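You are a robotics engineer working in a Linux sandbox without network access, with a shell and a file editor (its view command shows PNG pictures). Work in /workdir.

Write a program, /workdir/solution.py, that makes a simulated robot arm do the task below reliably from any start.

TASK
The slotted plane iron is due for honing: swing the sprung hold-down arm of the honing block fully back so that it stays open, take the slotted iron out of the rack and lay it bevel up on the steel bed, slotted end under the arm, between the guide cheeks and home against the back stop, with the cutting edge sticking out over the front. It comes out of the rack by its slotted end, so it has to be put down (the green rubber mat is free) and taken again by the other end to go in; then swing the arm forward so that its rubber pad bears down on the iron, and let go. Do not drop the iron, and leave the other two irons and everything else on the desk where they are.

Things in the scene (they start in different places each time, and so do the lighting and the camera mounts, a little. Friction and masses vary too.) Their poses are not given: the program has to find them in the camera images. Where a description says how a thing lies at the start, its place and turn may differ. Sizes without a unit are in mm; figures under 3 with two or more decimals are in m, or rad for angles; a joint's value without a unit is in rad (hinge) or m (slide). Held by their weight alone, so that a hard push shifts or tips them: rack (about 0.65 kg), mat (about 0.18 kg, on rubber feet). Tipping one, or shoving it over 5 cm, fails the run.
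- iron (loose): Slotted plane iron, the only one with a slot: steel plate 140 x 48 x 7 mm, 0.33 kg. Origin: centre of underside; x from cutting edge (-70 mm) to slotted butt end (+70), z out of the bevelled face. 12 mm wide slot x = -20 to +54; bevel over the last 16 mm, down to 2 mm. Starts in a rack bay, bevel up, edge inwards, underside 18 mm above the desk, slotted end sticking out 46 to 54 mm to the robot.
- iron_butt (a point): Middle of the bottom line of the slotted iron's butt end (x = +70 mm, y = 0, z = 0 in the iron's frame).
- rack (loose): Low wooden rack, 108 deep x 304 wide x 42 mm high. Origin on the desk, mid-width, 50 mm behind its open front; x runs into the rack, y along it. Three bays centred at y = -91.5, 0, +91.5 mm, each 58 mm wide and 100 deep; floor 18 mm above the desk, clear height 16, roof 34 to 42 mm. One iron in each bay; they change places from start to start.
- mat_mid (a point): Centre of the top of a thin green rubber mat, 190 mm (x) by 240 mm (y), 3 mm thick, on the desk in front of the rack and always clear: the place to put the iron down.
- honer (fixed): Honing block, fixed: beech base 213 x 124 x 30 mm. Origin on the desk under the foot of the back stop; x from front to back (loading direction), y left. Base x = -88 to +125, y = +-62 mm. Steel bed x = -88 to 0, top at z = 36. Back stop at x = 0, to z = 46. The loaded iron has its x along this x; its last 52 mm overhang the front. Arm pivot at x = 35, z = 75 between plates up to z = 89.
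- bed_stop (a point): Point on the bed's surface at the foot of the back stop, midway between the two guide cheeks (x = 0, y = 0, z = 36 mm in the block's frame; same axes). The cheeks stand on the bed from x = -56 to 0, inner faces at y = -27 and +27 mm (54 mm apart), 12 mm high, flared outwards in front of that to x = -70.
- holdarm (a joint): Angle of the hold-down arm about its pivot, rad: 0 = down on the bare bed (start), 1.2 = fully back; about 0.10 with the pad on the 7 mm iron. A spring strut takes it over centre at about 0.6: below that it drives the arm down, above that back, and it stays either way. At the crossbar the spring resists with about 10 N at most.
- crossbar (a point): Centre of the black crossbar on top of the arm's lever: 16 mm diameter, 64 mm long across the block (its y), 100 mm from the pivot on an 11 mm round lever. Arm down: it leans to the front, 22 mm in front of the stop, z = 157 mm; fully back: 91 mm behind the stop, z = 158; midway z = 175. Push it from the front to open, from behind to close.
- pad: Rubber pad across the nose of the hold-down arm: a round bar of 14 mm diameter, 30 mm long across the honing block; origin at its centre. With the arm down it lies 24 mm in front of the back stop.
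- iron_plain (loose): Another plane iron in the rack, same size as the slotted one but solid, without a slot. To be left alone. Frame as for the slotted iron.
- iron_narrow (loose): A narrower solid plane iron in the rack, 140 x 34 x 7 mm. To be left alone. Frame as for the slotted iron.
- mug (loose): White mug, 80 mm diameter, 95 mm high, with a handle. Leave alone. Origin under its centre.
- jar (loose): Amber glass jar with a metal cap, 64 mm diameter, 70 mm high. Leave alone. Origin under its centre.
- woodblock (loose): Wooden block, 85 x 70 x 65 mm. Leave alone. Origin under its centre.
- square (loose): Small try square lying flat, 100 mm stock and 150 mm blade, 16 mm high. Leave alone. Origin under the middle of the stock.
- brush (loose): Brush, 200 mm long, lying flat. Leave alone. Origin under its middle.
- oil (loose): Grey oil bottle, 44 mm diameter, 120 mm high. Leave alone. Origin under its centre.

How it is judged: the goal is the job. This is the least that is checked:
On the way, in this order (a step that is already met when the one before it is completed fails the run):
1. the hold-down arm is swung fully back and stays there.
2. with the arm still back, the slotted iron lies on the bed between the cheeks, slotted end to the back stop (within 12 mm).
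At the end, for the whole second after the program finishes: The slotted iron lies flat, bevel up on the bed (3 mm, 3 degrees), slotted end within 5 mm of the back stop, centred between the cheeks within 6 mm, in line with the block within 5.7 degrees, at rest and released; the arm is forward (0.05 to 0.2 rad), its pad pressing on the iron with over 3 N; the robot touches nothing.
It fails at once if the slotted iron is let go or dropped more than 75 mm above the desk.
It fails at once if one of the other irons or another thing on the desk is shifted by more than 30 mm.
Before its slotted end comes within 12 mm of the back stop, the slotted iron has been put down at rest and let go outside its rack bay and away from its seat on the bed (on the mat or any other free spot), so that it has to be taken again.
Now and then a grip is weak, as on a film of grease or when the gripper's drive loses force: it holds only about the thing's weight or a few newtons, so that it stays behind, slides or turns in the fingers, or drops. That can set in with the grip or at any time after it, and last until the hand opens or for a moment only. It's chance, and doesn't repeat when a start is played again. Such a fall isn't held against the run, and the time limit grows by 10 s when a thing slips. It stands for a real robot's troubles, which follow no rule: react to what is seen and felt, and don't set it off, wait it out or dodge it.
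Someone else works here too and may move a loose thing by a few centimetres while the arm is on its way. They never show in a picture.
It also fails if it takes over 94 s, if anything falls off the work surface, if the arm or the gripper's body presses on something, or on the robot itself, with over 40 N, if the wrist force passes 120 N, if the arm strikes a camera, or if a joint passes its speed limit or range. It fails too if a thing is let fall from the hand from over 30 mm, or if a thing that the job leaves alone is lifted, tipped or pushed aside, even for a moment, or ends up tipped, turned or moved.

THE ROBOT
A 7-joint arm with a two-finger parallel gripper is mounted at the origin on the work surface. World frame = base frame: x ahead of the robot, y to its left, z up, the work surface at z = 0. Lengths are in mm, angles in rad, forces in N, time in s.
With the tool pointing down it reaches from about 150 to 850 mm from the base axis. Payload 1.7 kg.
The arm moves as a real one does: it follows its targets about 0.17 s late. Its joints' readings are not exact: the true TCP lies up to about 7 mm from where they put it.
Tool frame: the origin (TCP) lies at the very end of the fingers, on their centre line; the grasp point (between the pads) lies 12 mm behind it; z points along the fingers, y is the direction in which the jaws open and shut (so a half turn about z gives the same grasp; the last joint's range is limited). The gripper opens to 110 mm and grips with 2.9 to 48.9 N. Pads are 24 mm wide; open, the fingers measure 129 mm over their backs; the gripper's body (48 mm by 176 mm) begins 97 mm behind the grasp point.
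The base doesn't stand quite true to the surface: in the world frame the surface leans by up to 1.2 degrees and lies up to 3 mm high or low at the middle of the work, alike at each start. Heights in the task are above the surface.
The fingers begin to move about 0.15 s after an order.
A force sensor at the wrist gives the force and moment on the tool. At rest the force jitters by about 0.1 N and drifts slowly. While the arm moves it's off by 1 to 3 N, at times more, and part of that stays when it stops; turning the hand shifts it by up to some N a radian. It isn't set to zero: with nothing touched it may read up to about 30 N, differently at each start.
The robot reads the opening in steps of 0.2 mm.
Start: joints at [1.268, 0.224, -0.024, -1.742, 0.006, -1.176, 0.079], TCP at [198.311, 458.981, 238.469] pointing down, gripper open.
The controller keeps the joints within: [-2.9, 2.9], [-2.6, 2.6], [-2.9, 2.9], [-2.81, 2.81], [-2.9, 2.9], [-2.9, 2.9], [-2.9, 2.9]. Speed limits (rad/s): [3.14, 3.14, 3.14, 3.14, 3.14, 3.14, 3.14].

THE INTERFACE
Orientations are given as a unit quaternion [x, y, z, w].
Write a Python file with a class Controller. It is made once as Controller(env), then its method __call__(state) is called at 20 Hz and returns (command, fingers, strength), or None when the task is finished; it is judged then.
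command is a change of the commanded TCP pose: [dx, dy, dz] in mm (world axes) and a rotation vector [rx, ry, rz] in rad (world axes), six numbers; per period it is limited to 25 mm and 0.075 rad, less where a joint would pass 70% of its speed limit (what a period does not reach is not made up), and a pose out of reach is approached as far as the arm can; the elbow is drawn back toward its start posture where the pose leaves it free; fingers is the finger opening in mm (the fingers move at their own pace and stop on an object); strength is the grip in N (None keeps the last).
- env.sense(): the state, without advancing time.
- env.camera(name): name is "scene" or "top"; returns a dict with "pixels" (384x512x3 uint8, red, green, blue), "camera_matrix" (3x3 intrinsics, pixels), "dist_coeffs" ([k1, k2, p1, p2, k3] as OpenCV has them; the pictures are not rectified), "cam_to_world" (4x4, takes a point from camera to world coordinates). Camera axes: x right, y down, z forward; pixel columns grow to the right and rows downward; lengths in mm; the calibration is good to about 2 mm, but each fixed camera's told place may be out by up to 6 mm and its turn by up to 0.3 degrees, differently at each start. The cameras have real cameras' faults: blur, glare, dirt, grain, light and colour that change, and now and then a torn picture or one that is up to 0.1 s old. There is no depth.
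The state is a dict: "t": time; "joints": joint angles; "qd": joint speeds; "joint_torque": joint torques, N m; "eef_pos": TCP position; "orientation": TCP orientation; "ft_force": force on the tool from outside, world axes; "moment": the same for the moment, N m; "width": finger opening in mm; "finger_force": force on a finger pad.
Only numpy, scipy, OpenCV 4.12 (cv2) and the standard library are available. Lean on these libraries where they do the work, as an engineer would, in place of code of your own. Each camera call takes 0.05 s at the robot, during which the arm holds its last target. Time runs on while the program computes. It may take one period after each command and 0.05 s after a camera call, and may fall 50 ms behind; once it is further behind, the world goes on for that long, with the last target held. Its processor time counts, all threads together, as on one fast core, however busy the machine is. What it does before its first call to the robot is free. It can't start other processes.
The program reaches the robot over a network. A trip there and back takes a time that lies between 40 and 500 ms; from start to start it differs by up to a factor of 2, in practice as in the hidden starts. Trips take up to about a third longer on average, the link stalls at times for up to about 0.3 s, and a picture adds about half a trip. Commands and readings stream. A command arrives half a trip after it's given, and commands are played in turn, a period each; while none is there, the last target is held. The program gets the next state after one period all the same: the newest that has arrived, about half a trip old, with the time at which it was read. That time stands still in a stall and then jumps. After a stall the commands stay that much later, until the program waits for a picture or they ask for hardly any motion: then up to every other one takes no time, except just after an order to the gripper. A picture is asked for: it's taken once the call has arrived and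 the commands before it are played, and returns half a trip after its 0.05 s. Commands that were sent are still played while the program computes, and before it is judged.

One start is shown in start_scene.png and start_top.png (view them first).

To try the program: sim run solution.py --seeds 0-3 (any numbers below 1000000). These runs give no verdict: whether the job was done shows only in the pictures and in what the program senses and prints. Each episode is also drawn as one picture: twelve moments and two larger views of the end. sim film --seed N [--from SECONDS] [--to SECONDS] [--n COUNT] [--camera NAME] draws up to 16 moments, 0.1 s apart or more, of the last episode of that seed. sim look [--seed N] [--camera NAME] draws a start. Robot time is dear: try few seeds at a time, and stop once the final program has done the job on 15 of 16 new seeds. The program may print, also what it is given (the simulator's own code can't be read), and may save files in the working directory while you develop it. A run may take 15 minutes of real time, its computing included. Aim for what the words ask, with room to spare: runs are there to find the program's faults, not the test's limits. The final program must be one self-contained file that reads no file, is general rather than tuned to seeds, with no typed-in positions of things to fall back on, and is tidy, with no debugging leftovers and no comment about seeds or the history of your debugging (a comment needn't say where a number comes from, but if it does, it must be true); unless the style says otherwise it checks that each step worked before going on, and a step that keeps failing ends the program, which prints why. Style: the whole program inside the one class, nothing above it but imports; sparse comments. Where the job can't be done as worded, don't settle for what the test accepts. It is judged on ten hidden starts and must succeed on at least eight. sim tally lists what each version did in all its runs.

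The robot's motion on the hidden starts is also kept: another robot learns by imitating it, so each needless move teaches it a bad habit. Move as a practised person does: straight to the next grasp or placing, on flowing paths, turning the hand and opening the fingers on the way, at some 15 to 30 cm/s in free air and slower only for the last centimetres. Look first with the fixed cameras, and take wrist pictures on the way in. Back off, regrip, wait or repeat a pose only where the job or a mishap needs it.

View /workdir/start_scene.png

View /workdir/start_top.png

```bash
cd /workdir; ls -la; sim --help; sim run --help; sim look --help; sim film --help; nproc; python3 -V; python3 -c "import matplotlib"
```

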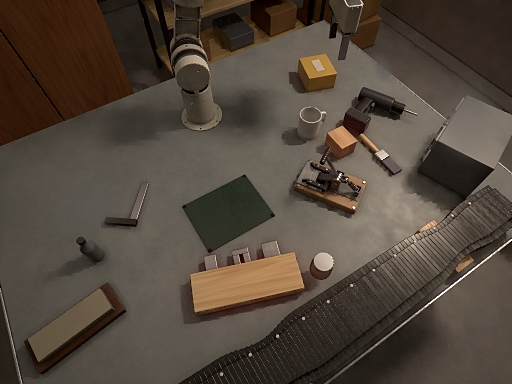

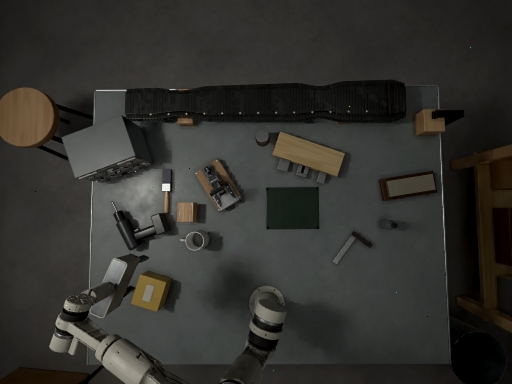

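```text
total 496
drwxr-xr-x  3 agent agent   4096 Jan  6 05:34 .
drwxr-xr-x 23 root  root    4096 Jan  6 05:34 ..
drwxr-xr-x  2 agent agent   4096 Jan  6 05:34 pics
-rw-r--r--  1 agent agent 282320 Jan  1  1970 start_scene.png
-rw-r--r--  1 agent agent 209595 Jan  1  1970 start_top.png
usage: sim [-h] {run,look,film,tally} ...

positional arguments:
  {run,look,film,tally}

options:
  -h, --help            show this help message and exit
usage: sim run [-h] [--seeds SEEDS] [--film] program

positional arguments:
  program

options:
  -h, --help     show this help message and exit
  --seeds SEEDS
  --film
usage: sim look [-h] [--seed SEED] [--camera CAMERA]

options:
  -h, --help       show this help message and exit
  --seed SEED
  --camera CAMERA
usage: sim film [-h] [--seed SEED] [--from START] [--to STOP] [--n N]
                [--camera CAMERA]

options:
  -h, --help       show this help message and exit
  --seed SEED
  --from START
  --to STOP
  --n N
  --camera CAMERA
4
Python 3.13.15
Traceback (most recent call last):
  File "<string>", line 1, in <module>
    import matplotlib
ModuleNotFoundError: No module named 'matplotlib'
```

```bash
cd /workdir; ls pics; for s in 1 2 3; do sim look --seed $s; done; sim look --seed 1 --camera top; sim look --seed 1 --camera wrist; ls -la pics; sim tally; python3 -c "import cv2,scipy,numpy;print(cv2.__version__,scipy.__version__,numpy.__version__)"; pip list 2>/dev/null
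```

```bash
cd /workdir; mkdir -p dev; python3 -c "
import cv2
a=cv2.imread('start_scene.png');b=cv2.imread('start_top.png')
cv2.imwrite('dev/a.png',cv2.resize(a[130:330,170:390],None,fx=5,fy=5,interpolation=cv2.INTER_CUBIC))
cv2.imwrite('dev/b.png',cv2.resize(b[120:240,180:360],None,fx=6,fy=6,interpolation=cv2.INTER_CUBIC))
"
```

View /workdir/dev/a.png

View /workdir/dev/b.png

```text
picture: /workdir/pics/look_1.png
picture: /workdir/pics/look_2.png
picture: /workdir/pics/look_3.png
picture: /workdir/pics/look_4.png
total 1068
drwxr-xr-x 2 agent agent   4096 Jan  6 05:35 .
drwxr-xr-x 3 agent agent   4096 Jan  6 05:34 ..
-rw-r--r-- 1 agent agent 276769 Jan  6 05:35 look_1.png
-rw-r--r-- 1 agent agent 286677 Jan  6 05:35 look_2.png
-rw-r--r-- 1 agent agent 291559 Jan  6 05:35 look_3.png
-rw-r--r-- 1 agent agent 222959 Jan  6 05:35 look_4.png
no runs yet
4.12.0 1.16.1 2.3.5
refused: cameras: scene, top
```

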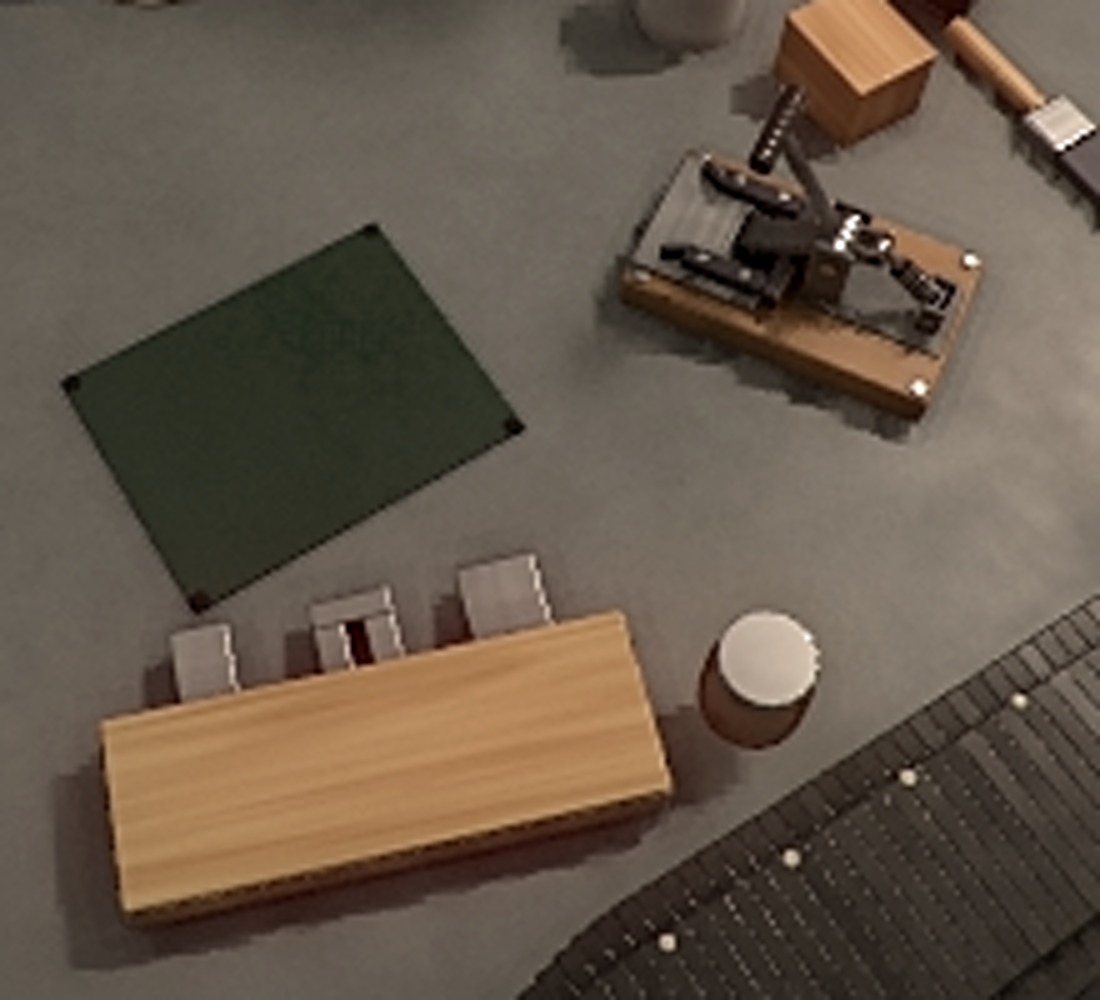

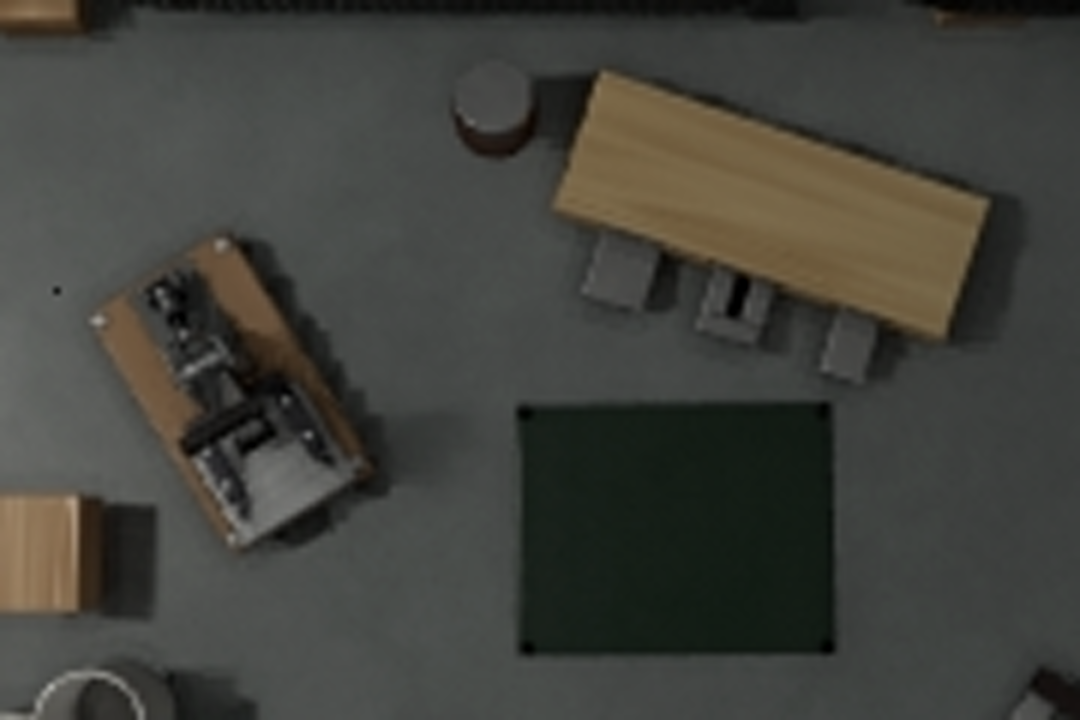

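```bash
cd /workdir; mkdir -p data; cat > dev/grab.py <<'E'
import numpy as np, pickle, time, os
class Controller:
    def __init__(s, env):
        s.env=env; s.n=0
    def __call__(s, st):
        np.set_printoptions(precision=3,suppress=True)
        d={'st':st,'scene':[],'top':[]}
        print(st)
        for k in range(2):
            for c in ('scene','top'):
                d[c].append(s.env.camera(c)); print(c,s.env.sense()['t'])
        for c in ('scene','top'): print({k:v for k,v in d[c][0].items() if k!='pixels'})
        f='/workdir/data/g_%d.pkl'%(time.time()*1000)
        pickle.dump(d,open(f,'wb')); print(f)
        return None
E
time sim run dev/grab.py --seeds 0-1; ls data pics
```

```bash
cd /workdir; python3 -c "
import cv2,numpy as np
i=[cv2.imread(f'pics/look_{k}.png') for k in (1,2,3,4)]
cv2.imwrite('dev/a.png',cv2.resize(np.vstack([np.hstack(i[:2]),np.hstack(i[2:])]),None,fx=1.6,fy=1.6,interpolation=cv2.INTER_CUBIC))
"
```

View /workdir/dev/a.png

```text
seed 0: ran (1.91 s)
  peaks (forces smoothed over 0.04 s; joint_speed as a share of its limit): {'wrist_N': 0.02, 'joint_speed': 0.0}
  printed:
    {'t': 0.0, 'joints': array([ 1.268,  0.224, -0.024, -1.742,  0.006, -1.176,  0.079]), 'qd': array([-0.002, -0.001, -0.001,  0.   ,  0.001,  0.002,  0.001]), 'joint_torque': array([ -0.167, -20.475,  -0.733,  11.954,  -0.485,   0.079,   0.004]), 'eef_pos': array([198.238, 458.952, 238.437]), 'orientation': array([ 0.836,  0.549, -0.   ,  0.   ]), 'ft_force': array([  4.086,   7.944, -13.312]), 'moment': array([ 0.182, -0.238, -0.088]), 'finger_force': 0.0, 'width': 110.39999999999999}
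    scene 0.1083
    top 0.2417
    scene 0.45
    top 0.5833
    {'camera_matrix': array([[345.12 ,   0.   , 263.217],
           [  0.   , 344.747, 191.98 ],
           [  0.   ,   0.   ,   1.   ]]), 'dist_coeffs': array([-0.055,  0.064,  0.   , -0.   , -0.021]), 'cam_to_world': array([[   0.565,    0.708,   -0.423,  925.115],
           [   0.825,   -0.494,    0.275, -299.618],
           [  -0.015,   -0.504,   -0.863,  999.026],
           [   0.   ,    0.   ,    0.   ,    1.   ]])}
    {'camera_matrix': array([[277.776,   0.   , 269.655],
           [  0.   , 277.776, 194.471],
           [  0.   ,   0.   ,   1.   ]]), 'dist_coeffs': array([0., 0., 0., 0., 0.]), 'cam_to_world': array([[  -0.007,   -0.997,    0.079,  412.394],
           [  -1.   ,    0.006,   -0.016,  -12.673],
           [   0.016,   -0.079,   -0.997, 1251.39 ],
           [   0.   ,    0.   ,    0.   ,    1.   ]])}
    /workdir/data/g_1799213718898.pkl
seed 1: ran (1.97 s)
  peaks (forces smoothed over 0.04 s; joint_speed as a share of its limit): {'wrist_N': 0.02, 'joint_speed': 0.0}
  printed:
    {'t': 0.0, 'joints': array([ 1.268,  0.224, -0.024, -1.742,  0.006, -1.176,  0.079]), 'qd': array([-0.002, -0.   ,  0.002,  0.002,  0.001,  0.001,  0.001]), 'joint_torque': array([ -0.167, -20.471,  -0.731,  11.959,  -0.482,   0.081,   0.004]), 'eef_pos': array([198.239, 458.953, 238.435]), 'orientation': array([ 0.836,  0.549, -0.   ,  0.   ]), 'ft_force': array([ 1.208, -7.508, -3.431]), 'moment': array([-0.079,  0.025, -0.095]), 'finger_force': 0.0, 'width': 110.39999999999999}
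    scene 0.125
    top 0.2917
    scene 0.4583
    top 0.625
    {'camera_matrix': array([[345.12 ,   0.   , 263.217],
           [  0.   , 344.747, 191.98 ],
           [  0.   ,   0.   ,   1.   ]]), 'dist_coeffs': array([-0.055,  0.064,  0.   , -0.   , -0.021]), 'cam_to_world': array([[   0.598,    0.676,   -0.432,  927.515],
           [   0.802,   -0.511,    0.311, -321.545],
           [  -0.01 ,   -0.532,   -0.847,  960.915],
           [   0.   ,    0.   ,    0.   ,    1.   ]])}
    {'camera_matrix': array([[277.776,   0.   , 269.655],
           [  0.   , 277.776, 194.471],
           [  0.   ,   0.   ,   1.   ]]), 'dist_coeffs': array([0., 0., 0., 0., 0.]), 'cam_to_world': array([[  -0.02 ,   -0.996,    0.089,  395.104],
           [  -1.   ,    0.019,   -0.013,   -1.818],
           [   0.011,   -0.089,   -0.996, 1272.484],
           [   0.   ,    0.   ,    0.   ,    1.   ]])}
    /workdir/data/g_1799213718305.pkl
2 run
data:
g_1799213718305.pkl
g_1799213718898.pkl

pics:
look_1.png
look_2.png
look_3.png
look_4.png

real	0m3.560s
user	0m0.026s
sys	0m0.004s
```

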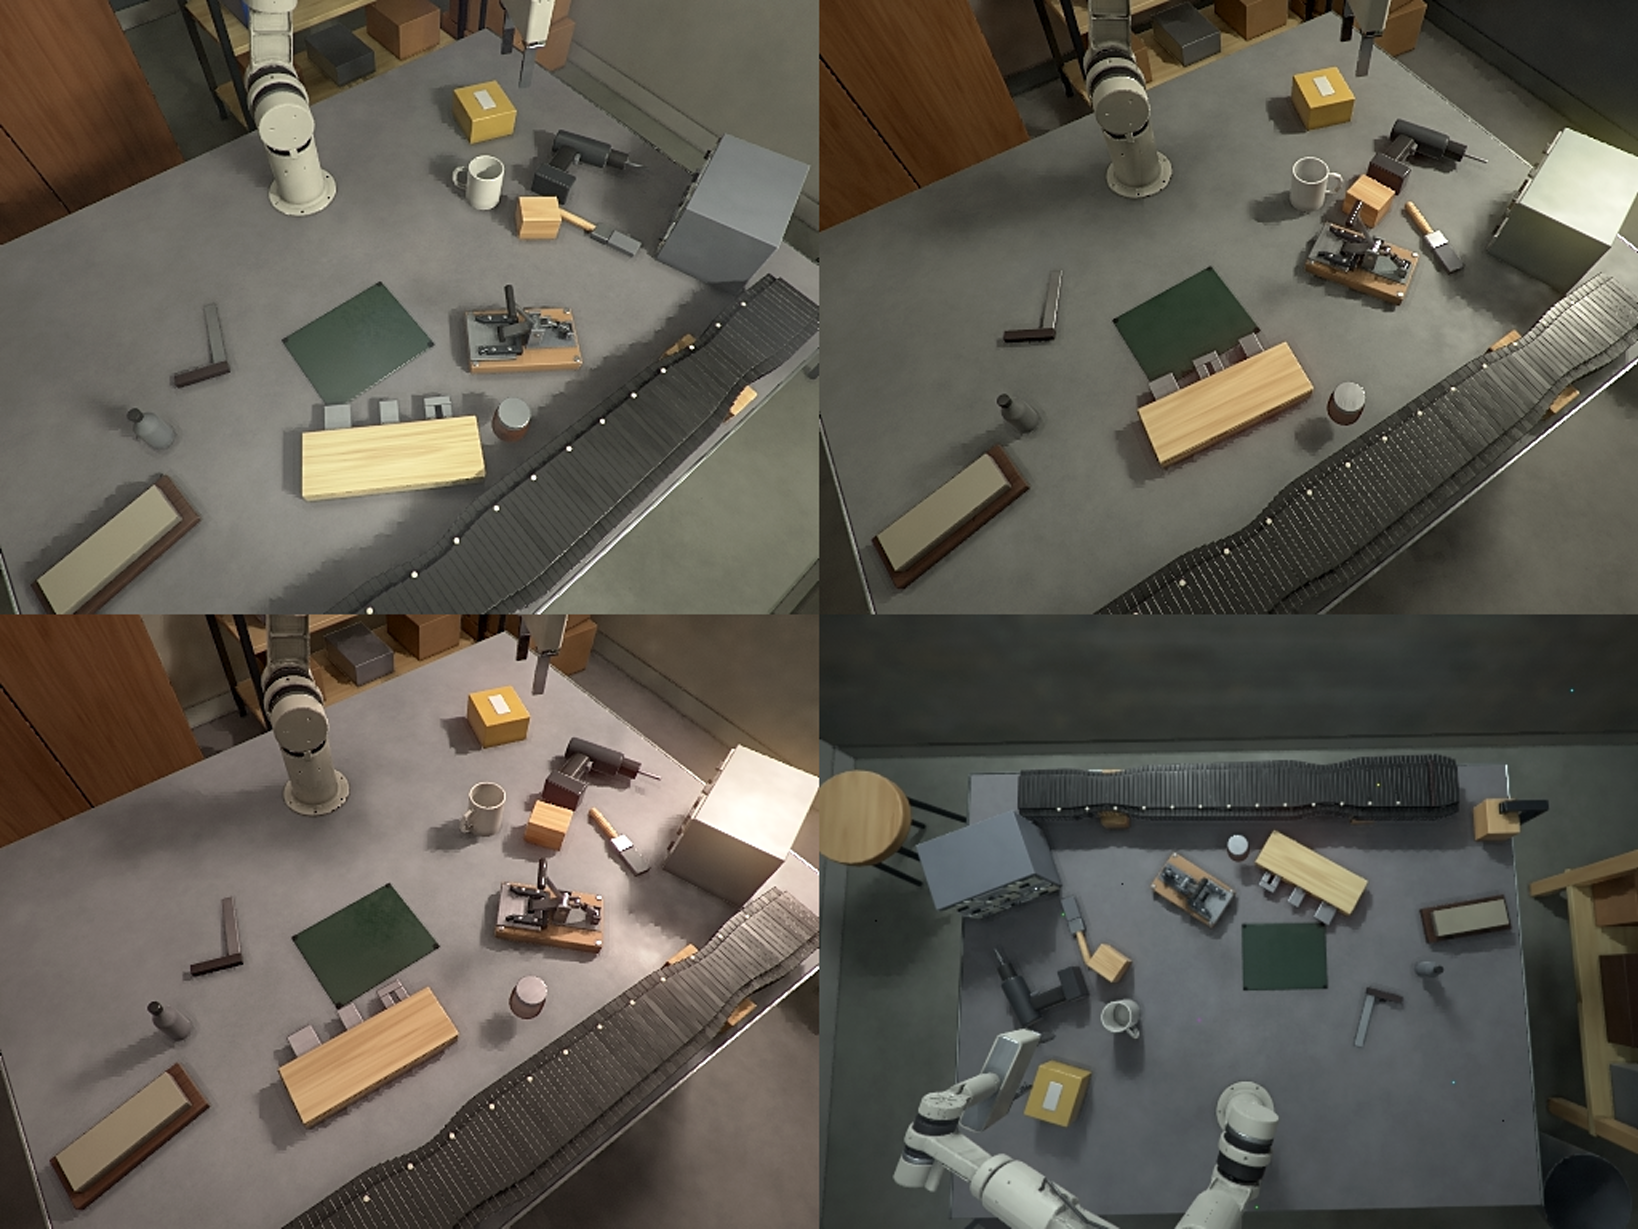

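```bash
cd /workdir; rm data/*; cat > dev/grab.py <<'E'
import numpy as np, pickle, time, os
class Controller:
    def __init__(s, env):
        s.env=env
    def __call__(s, st):
        d={'st':st,'scene':[],'top':[]}
        for k in range(2):
            for c in ('scene','top'):
                d[c].append(s.env.camera(c))
        pickle.dump(d,open('/workdir/data/tmp.pkl','wb')); print(s.env.sense()['t'])
        return None
E
for s in $(seq 0 23); do sim run dev/grab.py --seeds $s | tr '\n' ' ' | cut -c1-30,130-; echo; mv data/tmp.pkl data/s$s.pkl; done
cat > dev/u.py <<'E'
import numpy as np, cv2, pickle
np.set_printoptions(precision=2,suppress=True,linewidth=170)
def load(s): return pickle.load(open(f'/workdir/data/s{s}.pkl','rb'))
def proj(c,P):
    T=np.linalg.inv(c['cam_to_world']); P=np.asarray(P,float); Q=P@T[:3,:3].T+T[:3,3]
    x=Q[...,0]/Q[...,2]; y=Q[...,1]/Q[...,2]; k1,k2,p1,p2,k3=c['dist_coeffs']; r=x*x+y*y
    f=1+r*(k1+r*(k2+r*k3)); K=c['camera_matrix']
    return np.stack([K[0,0]*(x*f+2*p1*x*y+p2*(r+2*x*x))+K[0,2],K[1,1]*(y*f+p1*(r+2*y*y)+2*p2*x*y)+K[1,2]],-1)
def ortho(c,z,x0=250,x1=850,y0=-400,y1=500,r=2):
    X,Y=np.meshgrid(np.arange(x1,x0,-r),np.arange(y1,y0,-r),indexing='ij')
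    uv=proj(c,np.stack([X,Y,X*0+z],-1)).astype('f4')
    return cv2.remap(c['pixels'],uv[...,0],uv[...,1],cv2.INTER_CUBIC)
def sheet(ims,n,f='/workdir/dev/a.png'):
    ims=list(ims)
    while len(ims)%n: ims.append(ims[0]*0)
    cv2.imwrite(f,np.vstack([np.hstack(ims[i:i+n]) for i in range(0,len(ims),n)])[...,::-1])
E
cd dev; python3 -c "
from u import *
sheet([ortho(load(s)['scene'][0],30) for s in range(24)],4)
sheet([ortho(load(s)['top'][0],30) for s in range(24)],4,'b.png')
"
```

View /workdir/dev/a.png

View /workdir/dev/b.png

```text
seed 0: ran (1.91 s)   peaks ( 0.0}   printed:     0.5833 1 run 

seed 1: ran (1.97 s)   peaks ( 0.0}   printed:     0.625 1 run 

seed 2: ran (1.9 s)   peaks (f0.0}   printed:     0.575 1 run 

seed 3: ran (1.97 s)   peaks ( 0.0}   printed:     0.6333 1 run 

seed 4: ran (1.82 s)   peaks ( 0.0}   printed:     0.4917 1 run 

seed 5: ran (1.94 s)   peaks ( 0.0}   printed:     0.6167 1 run 

seed 6: ran (1.96 s)   peaks ( 0.0}   printed:     0.6167 1 run 

seed 7: ran (1.88 s)   peaks ( 0.0}   printed:     0.55 1 run 

seed 8: ran (1.93 s)   peaks ( 0.0}   printed:     0.6 1 run 

seed 9: ran (1.91 s)   peaks ( 0.0}   printed:     0.575 1 run 

seed 10: ran (1.8 s)   peaks ( 0.0}   printed:     0.475 1 run 

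seed 11: ran (1.78 s)   peaks : 0.0}   printed:     0.4583 1 run 

seed 12: ran (1.77 s)   peaks : 0.0}   printed:     0.45 1 run 

seed 13: ran (1.92 s)   peaks : 0.0}   printed:     0.5917 1 run 

seed 14: ran (1.87 s)   peaks : 0.0}   printed:     0.5333 1 run 

seed 15: ran (1.82 s)   peaks : 0.0}   printed:     0.4917 1 run 

seed 16: ran (1.77 s)   peaks : 0.0}   printed:     0.45 1 run 

seed 17: ran (1.88 s)   peaks : 0.0}   printed:     0.55 1 run 

seed 18: ran (1.89 s)   peaks : 0.0}   printed:     0.5583 1 run 

seed 19: ran (1.99 s)   peaks : 0.0}   printed:     0.6583 1 run 

seed 20: ran (1.87 s)   peaks : 0.0}   printed:     0.5417 1 run 

seed 21: ran (1.83 s)   peaks : 0.0}   printed:     0.5 1 run 

seed 22: ran (1.77 s)   peaks : 0.0}   printed:     0.4417 1 run 

seed 23: ran (1.92 s)   peaks : 0.0}   printed:     0.5917 1 run
```

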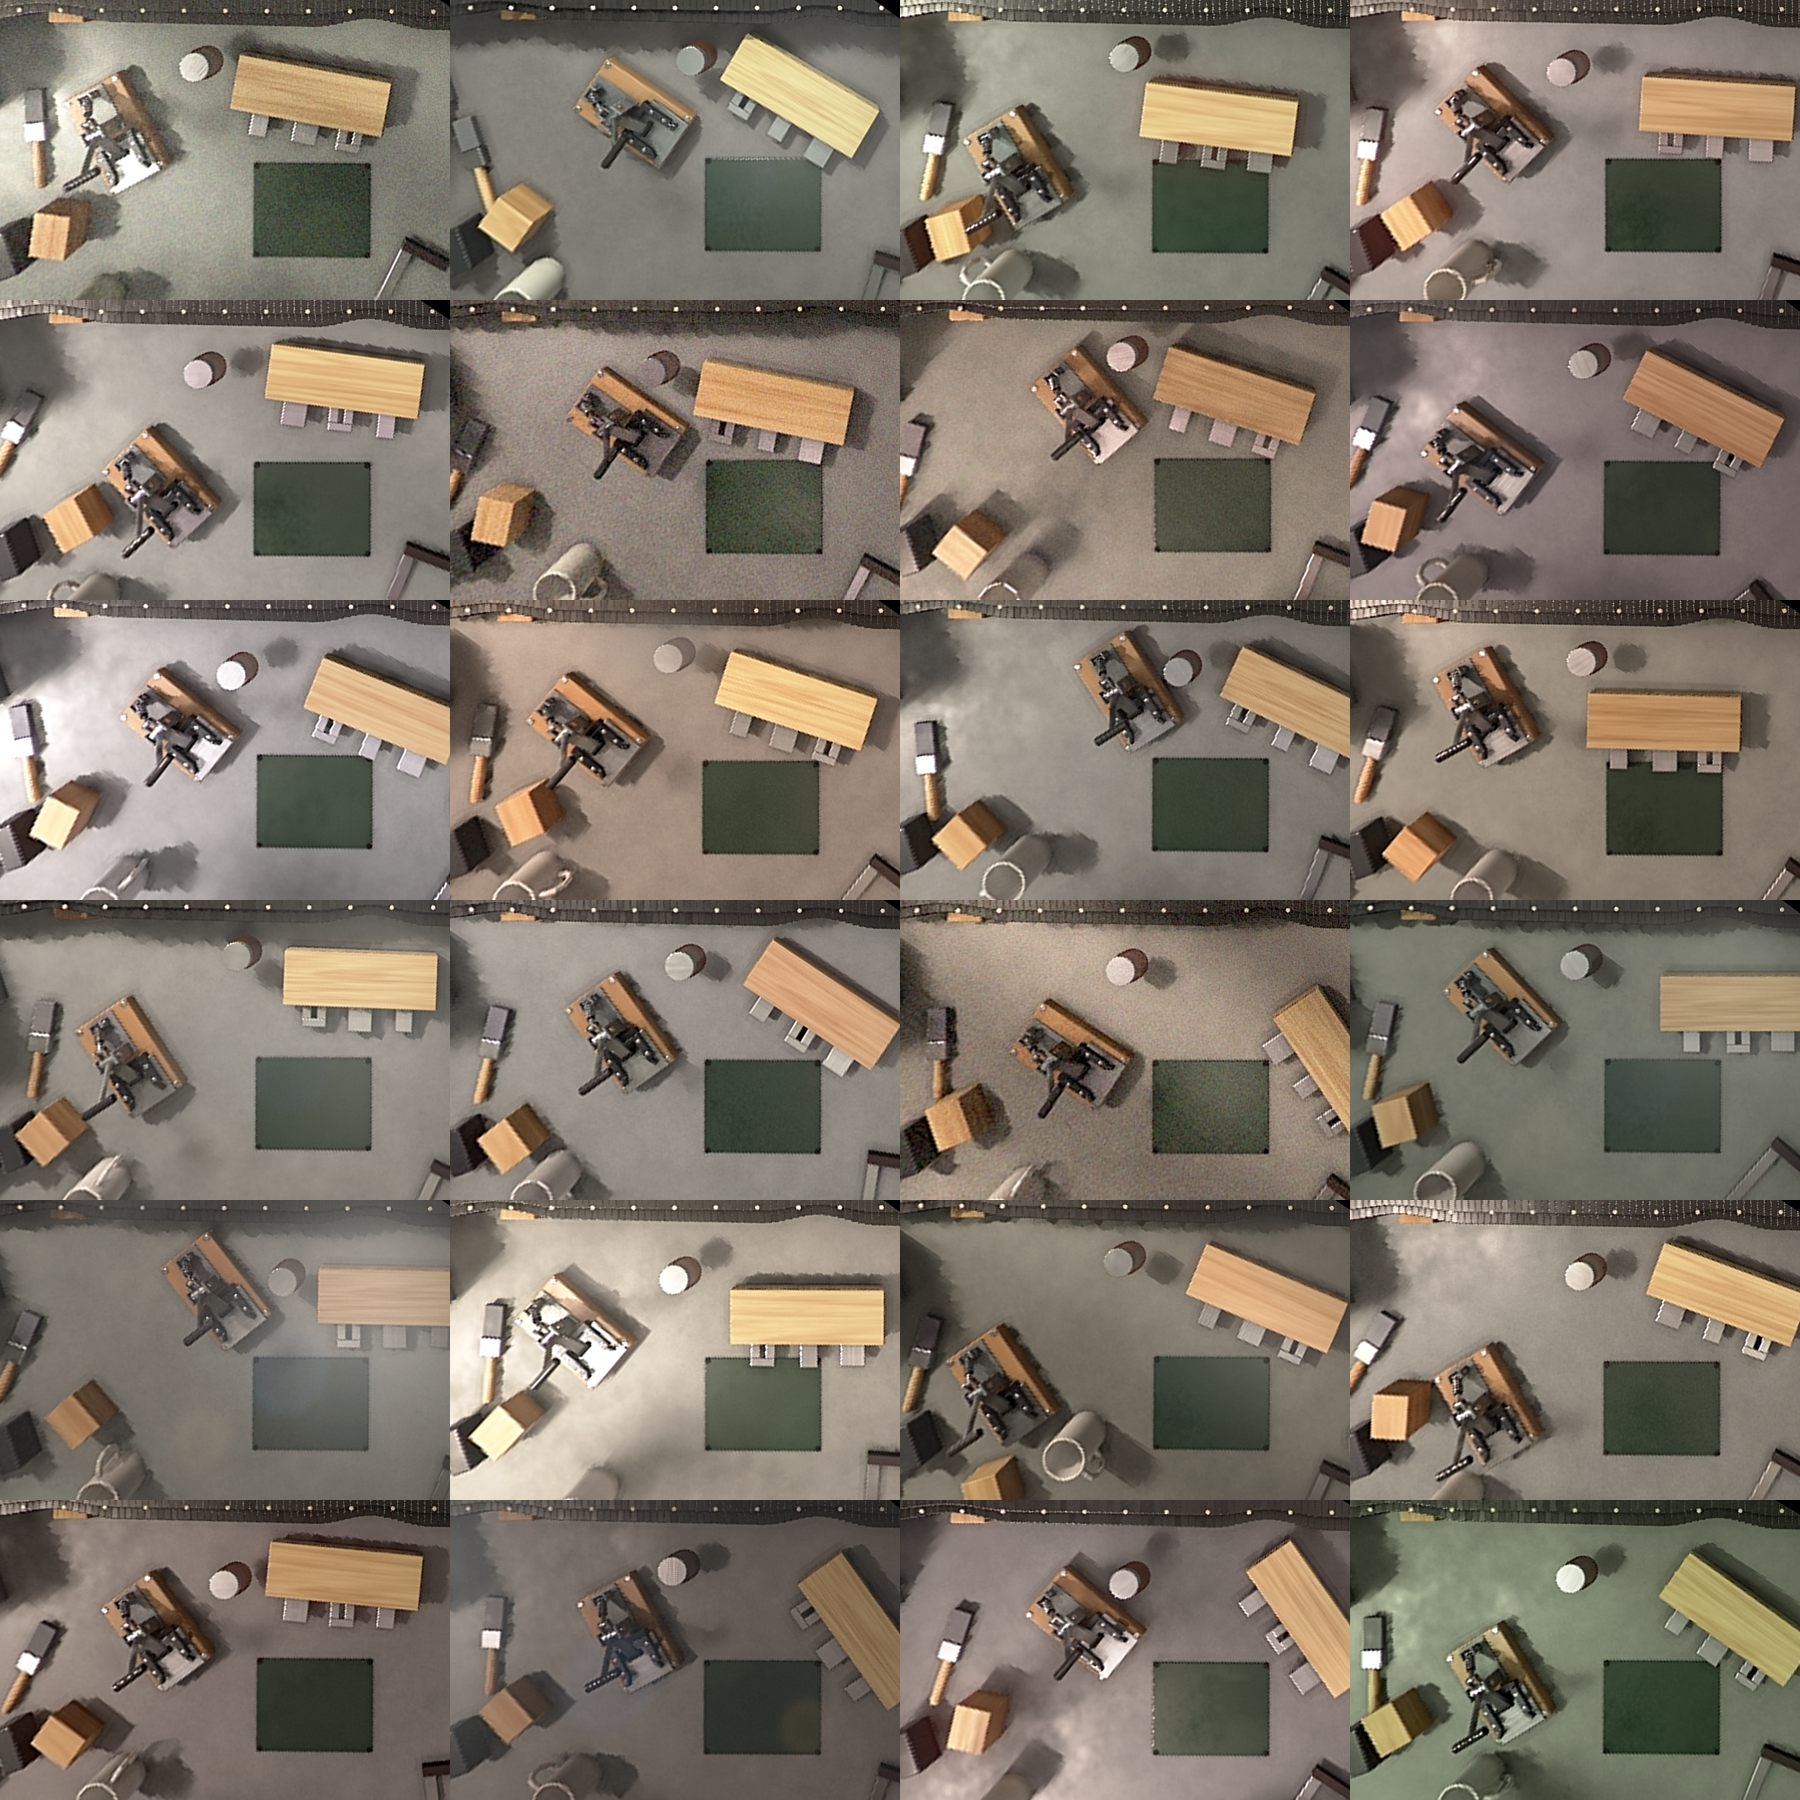

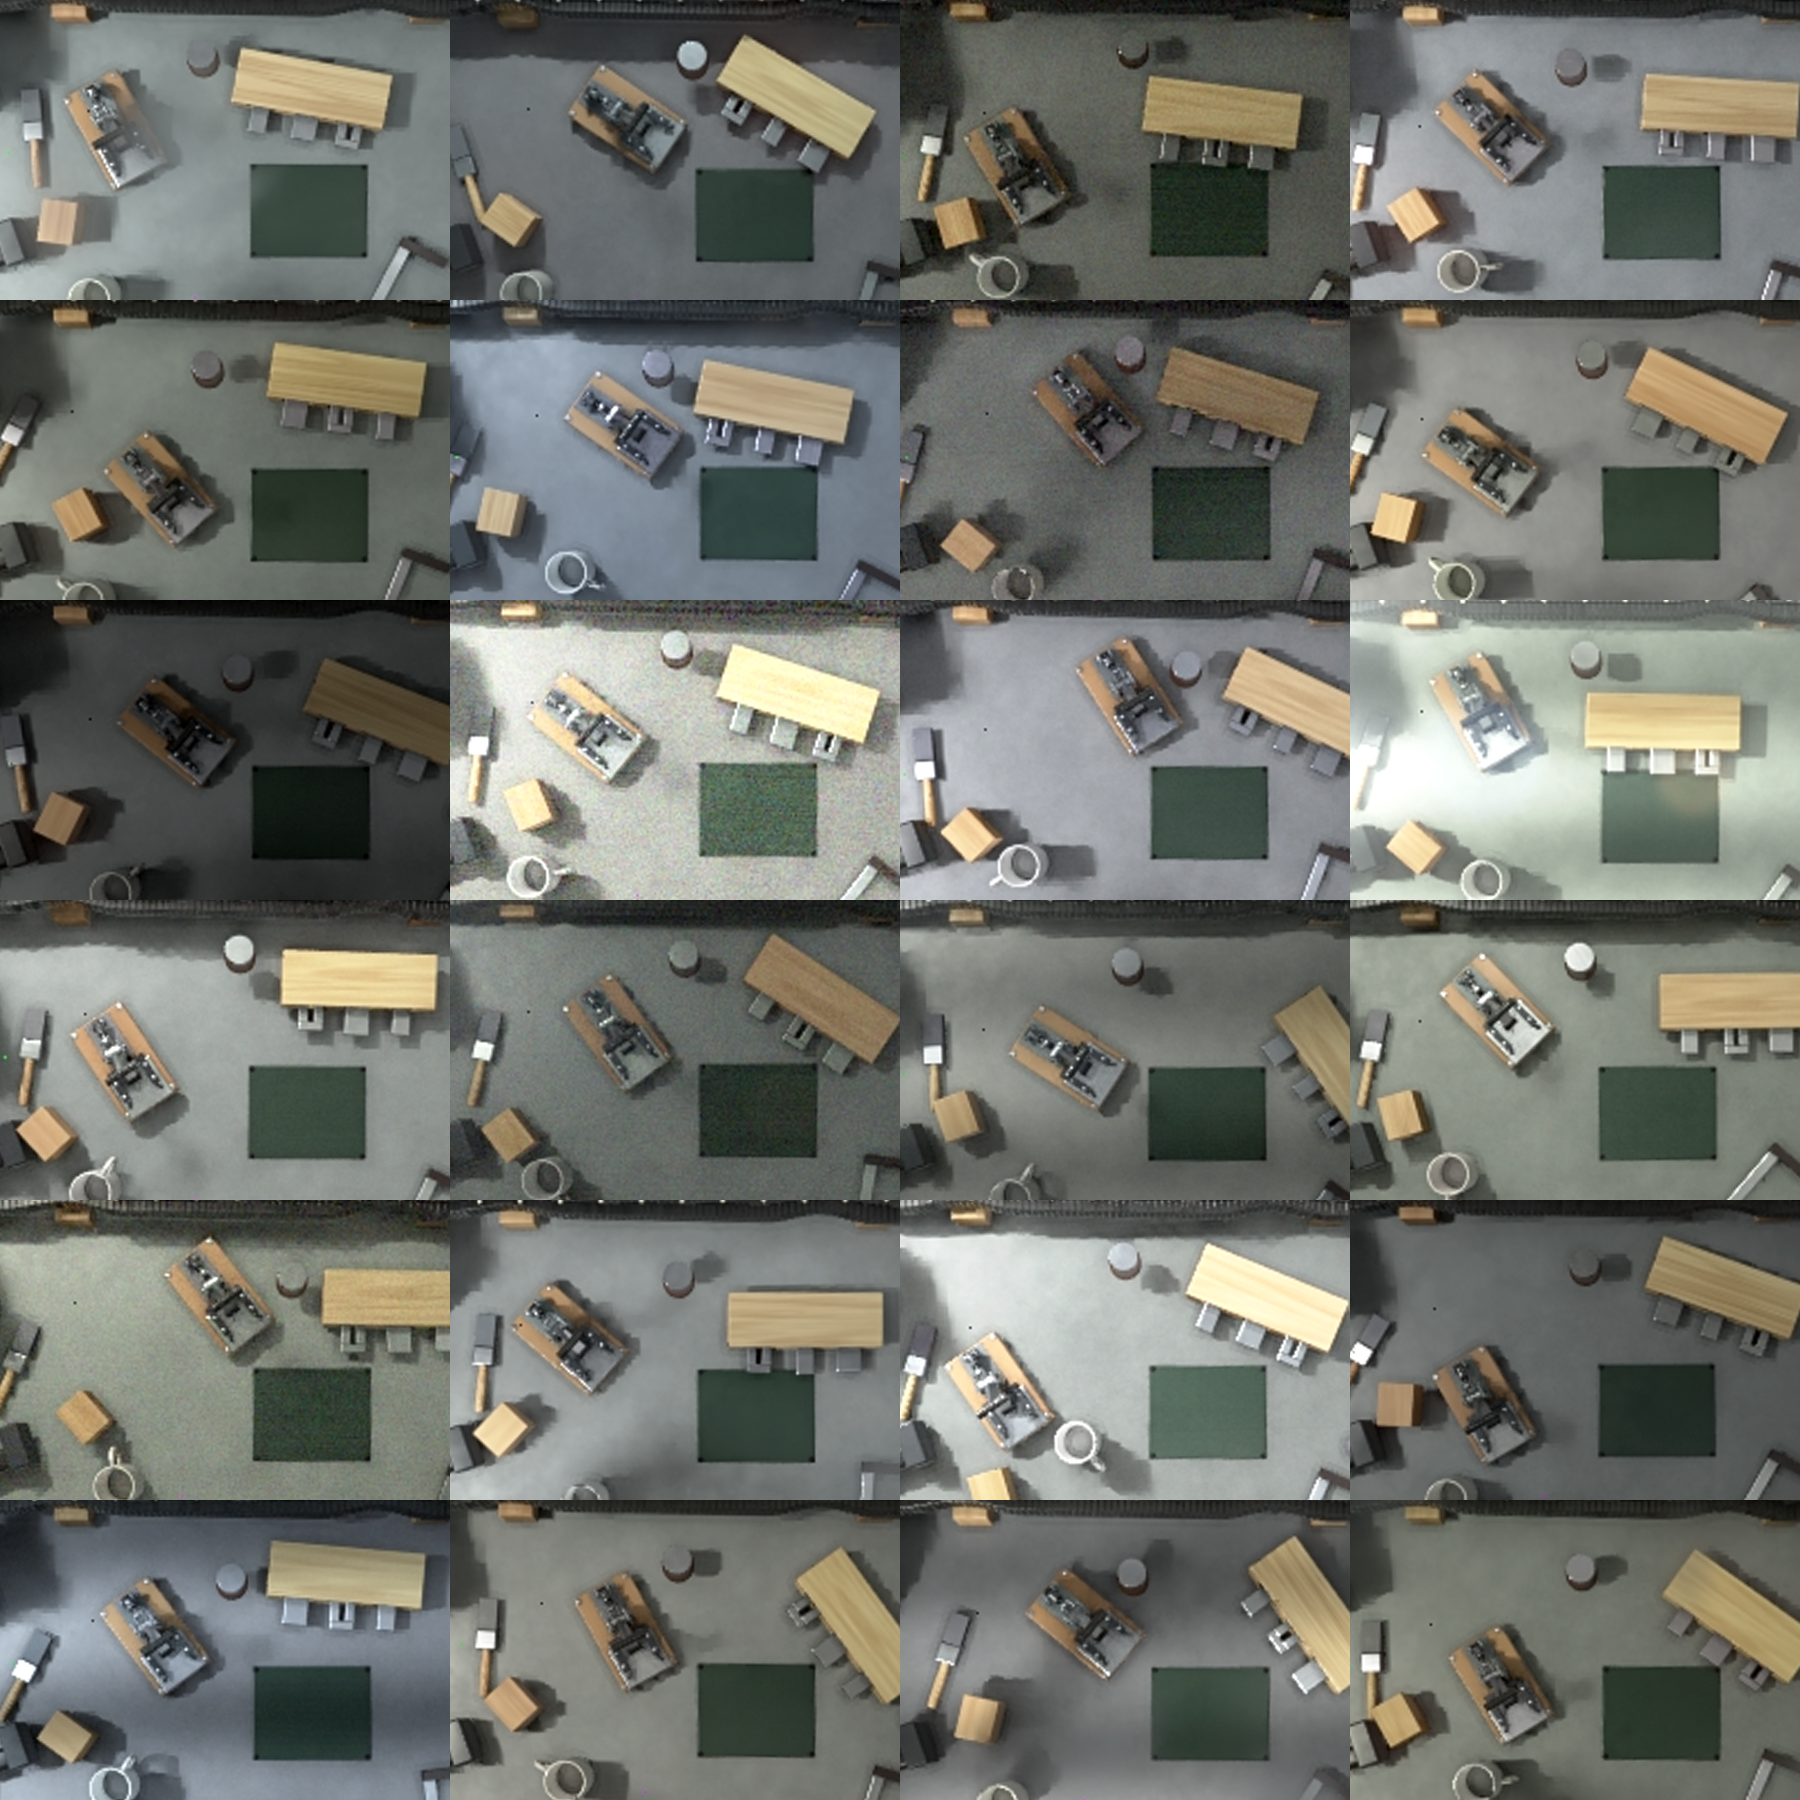

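```bash
cd /workdir/dev; cat > v1.py <<'E'
from u import *
import time
from scipy.spatial.transform import Rotation as Rot
from scipy import ndimage
def Rz(a): c,s=np.cos(a),np.sin(a); return np.array([[c,-s,0],[s,c,0],[0,0,1]])
def samp(im,uv):
    uv=uv.astype('f4'); return cv2.remap(im,uv[...,0],uv[...,1],cv2.INTER_LINEAR,borderMode=cv2.BORDER_REPLICATE)
G=np.stack(np.meshgrid(np.arange(150,850,5.),np.arange(-650,550,5.),indexing='ij'),-1)
def plan(c,z): return samp(c['f'],proj(c,np.dstack([G,G[...,0]*0+z])))
def prep(c):
    c['f']=c['pixels'].astype('f4')
    d=np.median(plan(c,0).reshape(-1,3),0); c['f']/=d
    return c
def wood(f): return (f[...,0]-f[...,2])/(f.mean(-1)+.25)
def search(m,rects,angs):
    n=36; g=np.stack(np.meshgrid(*[np.arange(-n,n+1)*5.]*2,indexing='ij'),-1); best=(-9,)
    m=cv2.copyMakeBorder(m.astype('f4'),n,n,n,n,cv2.BORDER_CONSTANT)
    for a in angs:
        l=g@Rz(a)[:2,:2]; t=np.zeros(g.shape[:2],'f4')
        for x0,x1,y0,y1,v in rects: t[(l[...,0]>x0)&(l[...,0]<x1)&(l[...,1]>y0)&(l[...,1]<y1)]=v
        r=cv2.matchTemplate(m,t,cv2.TM_CCORR)/t.clip(0).sum(); i=np.unravel_index(r.argmax(),r.shape)
        if r[i]>best[0]: best=(r[i],np.r_[G[i],a])
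    return best
def coarse(cs):
    w=np.mean([wood(plan(c,36)) for c in cs],0); w=np.clip(w/np.percentile(w,98.5)*1.5,0,1)
    r=search(w,[(-70,78,-172,172,-1),(-50,58,-152,152,1)],np.radians(np.arange(-90,90,5)))
    l=(G-r[1][:2])@Rz(r[1][2])[:2,:2]; w[(abs(l[...,0]-4)<62)&(abs(l[...,1])<160)]=0
    h=search(w,[(-105,142,-80,80,-.5),(-88,125,-62,62,1),(-90,112,-24,24,-.7),(-90,10,-45,45,-.7)],np.radians(np.arange(-90,120,5)))
    return r,h
def box_edges(c,pose,b,step=4):
    x0,x1,y0,y1,z0,z1=b; lo=np.array([x0,y0,z0]);hi=np.array([x1,y1,z1])
    eye=(c['cam_to_world'][:3,3]-np.r_[pose[:2],0])@Rz(pose[2]); E=[]
    for k in range(3):
        i,j=[a for a in range(3) if a!=k]
        for si in (0,1):
            for sj in (0,1):
                vi=eye[i]>hi[i] if si else eye[i]<lo[i]; vj=eye[j]>hi[j] if sj else eye[j]<lo[j]
                if vi!=vj:
                    t=np.arange(lo[k]+8,hi[k]-8,step); P=np.zeros((len(t),3)); P[:,k]=t;P[:,i]=(lo,hi)[si][i];P[:,j]=(lo,hi)[sj][j]
                    E.append((P,np.tile(np.eye(3)[k],(len(t),1))))
    return np.vstack([e[0] for e in E]),np.vstack([e[1] for e in E]),(lo+hi)/2
def fit(c,im,pose,b,keep=None):
    P,D,C=box_edges(c,pose,b)
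    if keep: m=keep(P);P=P[m];D=D[m]
    pose=pose.copy(); f=lambda p,P: proj(c,P@Rz(p[2]).T+np.r_[p[:2],0])
    for rng in (4,3,2,2,2):
        u=f(pose,P); t=f(pose,P+D)-u; n=t[:,::-1]*[1,-1]/np.linalg.norm(t,axis=1)[:,None]; n*=np.sign(((u-f(pose,C))*n).sum(1))[:,None]
        s=np.arange(-rng,rng+.01,.25); a=u[:,None]+s[:,None]*n[:,None]
        g=samp(im,a-n[:,None]*.75)-samp(im,a+n[:,None]*.75); g=g.clip(0)**3; w=g.sum(1)+1e-9; d=(g*s).sum(1)/w; w=w**(1/3); w=np.minimum(w/np.median(w),1)/(1+(d/rng*3)**2)
        J=np.stack([((f(pose+e,P)-u)*n).sum(1)/e.sum() for e in np.diag([.1,.1,.001])],1)
        pose+=np.linalg.lstsq(J*w[:,None],d*w,rcond=None)[0]
    return pose
if __name__=='__main__':
    R={}
    for s in range(24):
        d=load(s); cs=[prep(d[k][0]) for k in ('scene','top')]
        t=time.time(); r,h=coarse(cs); t=time.time()-t
        o=[]
        for c in cs:
            w=c['f'][...,0]-c['f'][...,2]; gr=c['f'].mean(-1)
            o.append([fit(c,w,r[1],(-50,58,-152,152,41.9,42)),fit(c,w,h[1],(-88,125,-62,62,0,30),lambda P:(P[:,0]>-87)&~((P[:,1]>61)&(P[:,0]<60)&(c is cs[0]))),fit(c,-gr,np.array([440,-120,0.]),(-95,95,-120,120,2.9,3))])
        o=np.array(o); R[s]=o; k=[1,1,57.3]
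        print(s,'%.2f %.2f %.2f'%(t,r[0],h[0]),o[0,0]*k,o[0,1]*k,o[0,2]*k,'|',*((o[1]-o[0])*k))
    pickle.dump(R,open('R.pkl','wb')); A=np.array(list(R.values()))*k; print(A[:,:,2].mean(0),A[:,:,2].std(0),(A[:,1]-A[:,0]).mean(0))
E
python3 v1.py
```

```text
0 0.06 0.80 0.54 [ 659.41 -122.62  -10.42] [567.14 265.45  26.76] [ 440.87 -118.58   -0.24] | [8.18 1.89 0.07] [ 7.37 -3.53  1.68] [-11.3   -0.85   0.05]
1 0.05 0.74 0.52 [ 659.24 -197.1   -30.77] [608.57 121.14  55.45] [ 426.04 -119.44   -0.21] | [-7.31  9.3   0.43] [-5.12  9.22  0.64] [-5.66  8.9   0.42]
2 0.05 0.74 0.53 [ 617.62 -140.03   -5.93] [496.22 263.72  29.99] [ 442.61 -115.1    -0.25] | [ 1.98 -0.45 -1.  ] [ 6.14 -3.44  0.83] [-11.16  -5.98   0.12]
3 0.05 0.83 0.56 [ 633.25 -234.99   -3.88] [582.94 206.93  44.43] [ 426.36 -120.63   -0.02] | [ 0.11 -0.74  0.48] [-0.2  -2.58  0.49] [-0.73 -5.27  0.21]
4 0.05 0.82 0.58 [ 687.   -189.74   -7.98] [457.14 173.51  42.19] [ 437.9 -119.    -0.2] | [-2.16 -0.34  0.11] [ 2.12 -5.7   0.26] [-17.47  -2.08  -0.08]
5 0.05 0.84 0.57 [ 644.89 -148.28  -11.09] [588.86 137.42  54.94] [ 439.46 -122.68   -0.12] | [-3.2   3.94 -0.4 ] [2.24 0.41 0.19] [-15.16   3.33   0.03]
6 0.05 0.83 0.60 [ 659.31 -169.35  -18.2 ] [623.84 117.3   39.67] [ 428.18 -119.59    0.21] | [-4.65 -2.09  0.8 ] [-5.42 -3.96  1.41] [-5.01 -4.37  0.04]
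7 0.05 0.82 0.58 [ 633.21 -206.26  -26.59] [514.76 229.68  52.42] [ 441.45 -117.62   -0.36] | [ 2.62 -2.6   0.9 ] [ 1.34 -6.    0.9 ] [-17.04  -6.05   0.76]
8 0.05 0.80 0.60 [ 629.46 -267.31  -21.78] [580.83 134.63  52.42] [ 433.2  -123.26   -0.46] | [-6.15 -0.32  0.61] [-5.19  0.04 -1.85] [-7.64 -0.78  0.51]
9 0.05 0.79 0.57 [ 652.73 -194.27  -17.91] [574.44 216.55  49.82] [ 441.66 -115.88   -0.09] | [ 2.33 -0.75 -1.62] [ 9.97 -3.28  1.14] [-9.9  -2.25 -0.01]
10 0.05 0.82 0.64 [ 641.7  -299.77  -25.81] [649.2   39.96  31.39] [ 428.22 -115.23   -0.19] | [-3.64 -3.22  0.51] [-4.93 -6.84  0.98] [-3.34 -5.47  0.06]
11 0.05 0.83 0.43 [ 606.11 -130.02   -2.23] [616.99 227.94  28.79] [ 445.67 -124.04   -0.84] | [-4.02  4.85  1.02] [-5.17  2.7   0.4 ] [13.82  2.09  0.88]
12 0.05 0.82 0.57 [ 690.3  -220.42   -2.85] [510.37 248.28  32.79] [ 429.94 -121.54   -0.28] | [-5.19  5.31  0.73] [ 0.53 -4.79  0.78] [-4.17  5.41 -0.07]
13 0.05 0.82 0.59 [ 642.   -241.52  -33.73] [565.47 155.57  34.  ] [ 439.02 -119.76   -0.22] | [6.3  2.07 0.29] [4.71 0.73 2.11] [-9.5   1.79  0.13]
14 0.05 0.80 0.52 [ 517.55 -374.41  -55.34] [525.66 147.58  56.69] [ 433.36 -115.36    0.03] | [ 2.03  0.57 -0.09] [0.08 0.04 0.66] [-10.54  -0.57   0.11]
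15 0.05 0.84 0.54 [ 642.76 -273.67   -0.05] [615.38 195.92  42.89] [ 442.12 -118.85   -0.16] | [-0.24  3.57  0.63] [ 1.39 -1.52  1.14] [-17.74   1.61   0.34]
16 0.05 0.83 0.70 [ 655.68 -288.28   -1.24] [651.26  60.79  35.32] [ 428.95 -115.35   -0.32] | [-7.27 -6.5   0.3 ] [ -7.93 -11.03   3.09] [ -7.22 -10.14   0.19]
17 0.05 0.77 0.54 [ 616.05 -215.89   -0.22] [569.38 247.36  49.87] [ 428.94 -120.04   -0.21] | [-10.7    8.32   0.13] [-7.83  1.44 -1.11] [-10.45   5.84   0.11]
18 0.05 0.84 0.47 [ 653.54 -232.5   -22.92] [458.33 296.64  32.89] [ 430.7  -117.36   -0.38] | [-3.96 -0.9  -0.63] [-7.37 -2.44  1.83] [-4.43  0.11  0.4 ]
19 0.05 0.79 0.54 [ 661.53 -253.17  -20.38] [416.9  222.97  29.13] [ 438.51 -117.44    0.09] | [8.35 4.71 0.72] [7.76 1.34 1.28] [-8.89  1.44  0.05]
20 0.05 0.79 0.52 [ 698.01 -189.48   -5.57] [569.77 182.1   35.81] [ 427.62 -123.52   -0.32] | [-3.33  0.21  0.58] [-6.01 -1.9   0.82] [-3.34 -4.16  0.51]
21 0.05 0.82 0.62 [ 593.78 -323.06  -54.35] [566.95 141.79  26.14] [ 424.11 -118.39   -0.14] | [2.95 1.58 0.38] [ 5.94 -0.19  2.24] [ 5.92  3.34 -0.05]
22 0.05 0.81 0.62 [ 614.15 -322.    -54.91] [589.64 121.6   48.73] [ 438.9  -116.98   -0.06] | [ 4.1  -5.34  0.31] [ 2.34 -4.6   1.15] [-15.45  -5.56  -0.01]
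23 0.05 0.76 0.56 [ 612.62 -270.64  -35.9 ] [464.1  197.83  30.55] [ 423.54 -117.33   -0.25] | [ 0.85 -7.75  0.44] [ 1.25 -7.35  0.68] [ 1.05 -8.09  0.35]
[[ 434.06 -118.87   -0.21]
 [ 426.75 -120.03    0.  ]] [[6.67 2.65 0.2 ]
 [7.64 4.24 0.18]] [[-0.92  0.64  0.24]
 [-0.08 -2.22  0.91]
 [-7.31 -1.16  0.21]]
```

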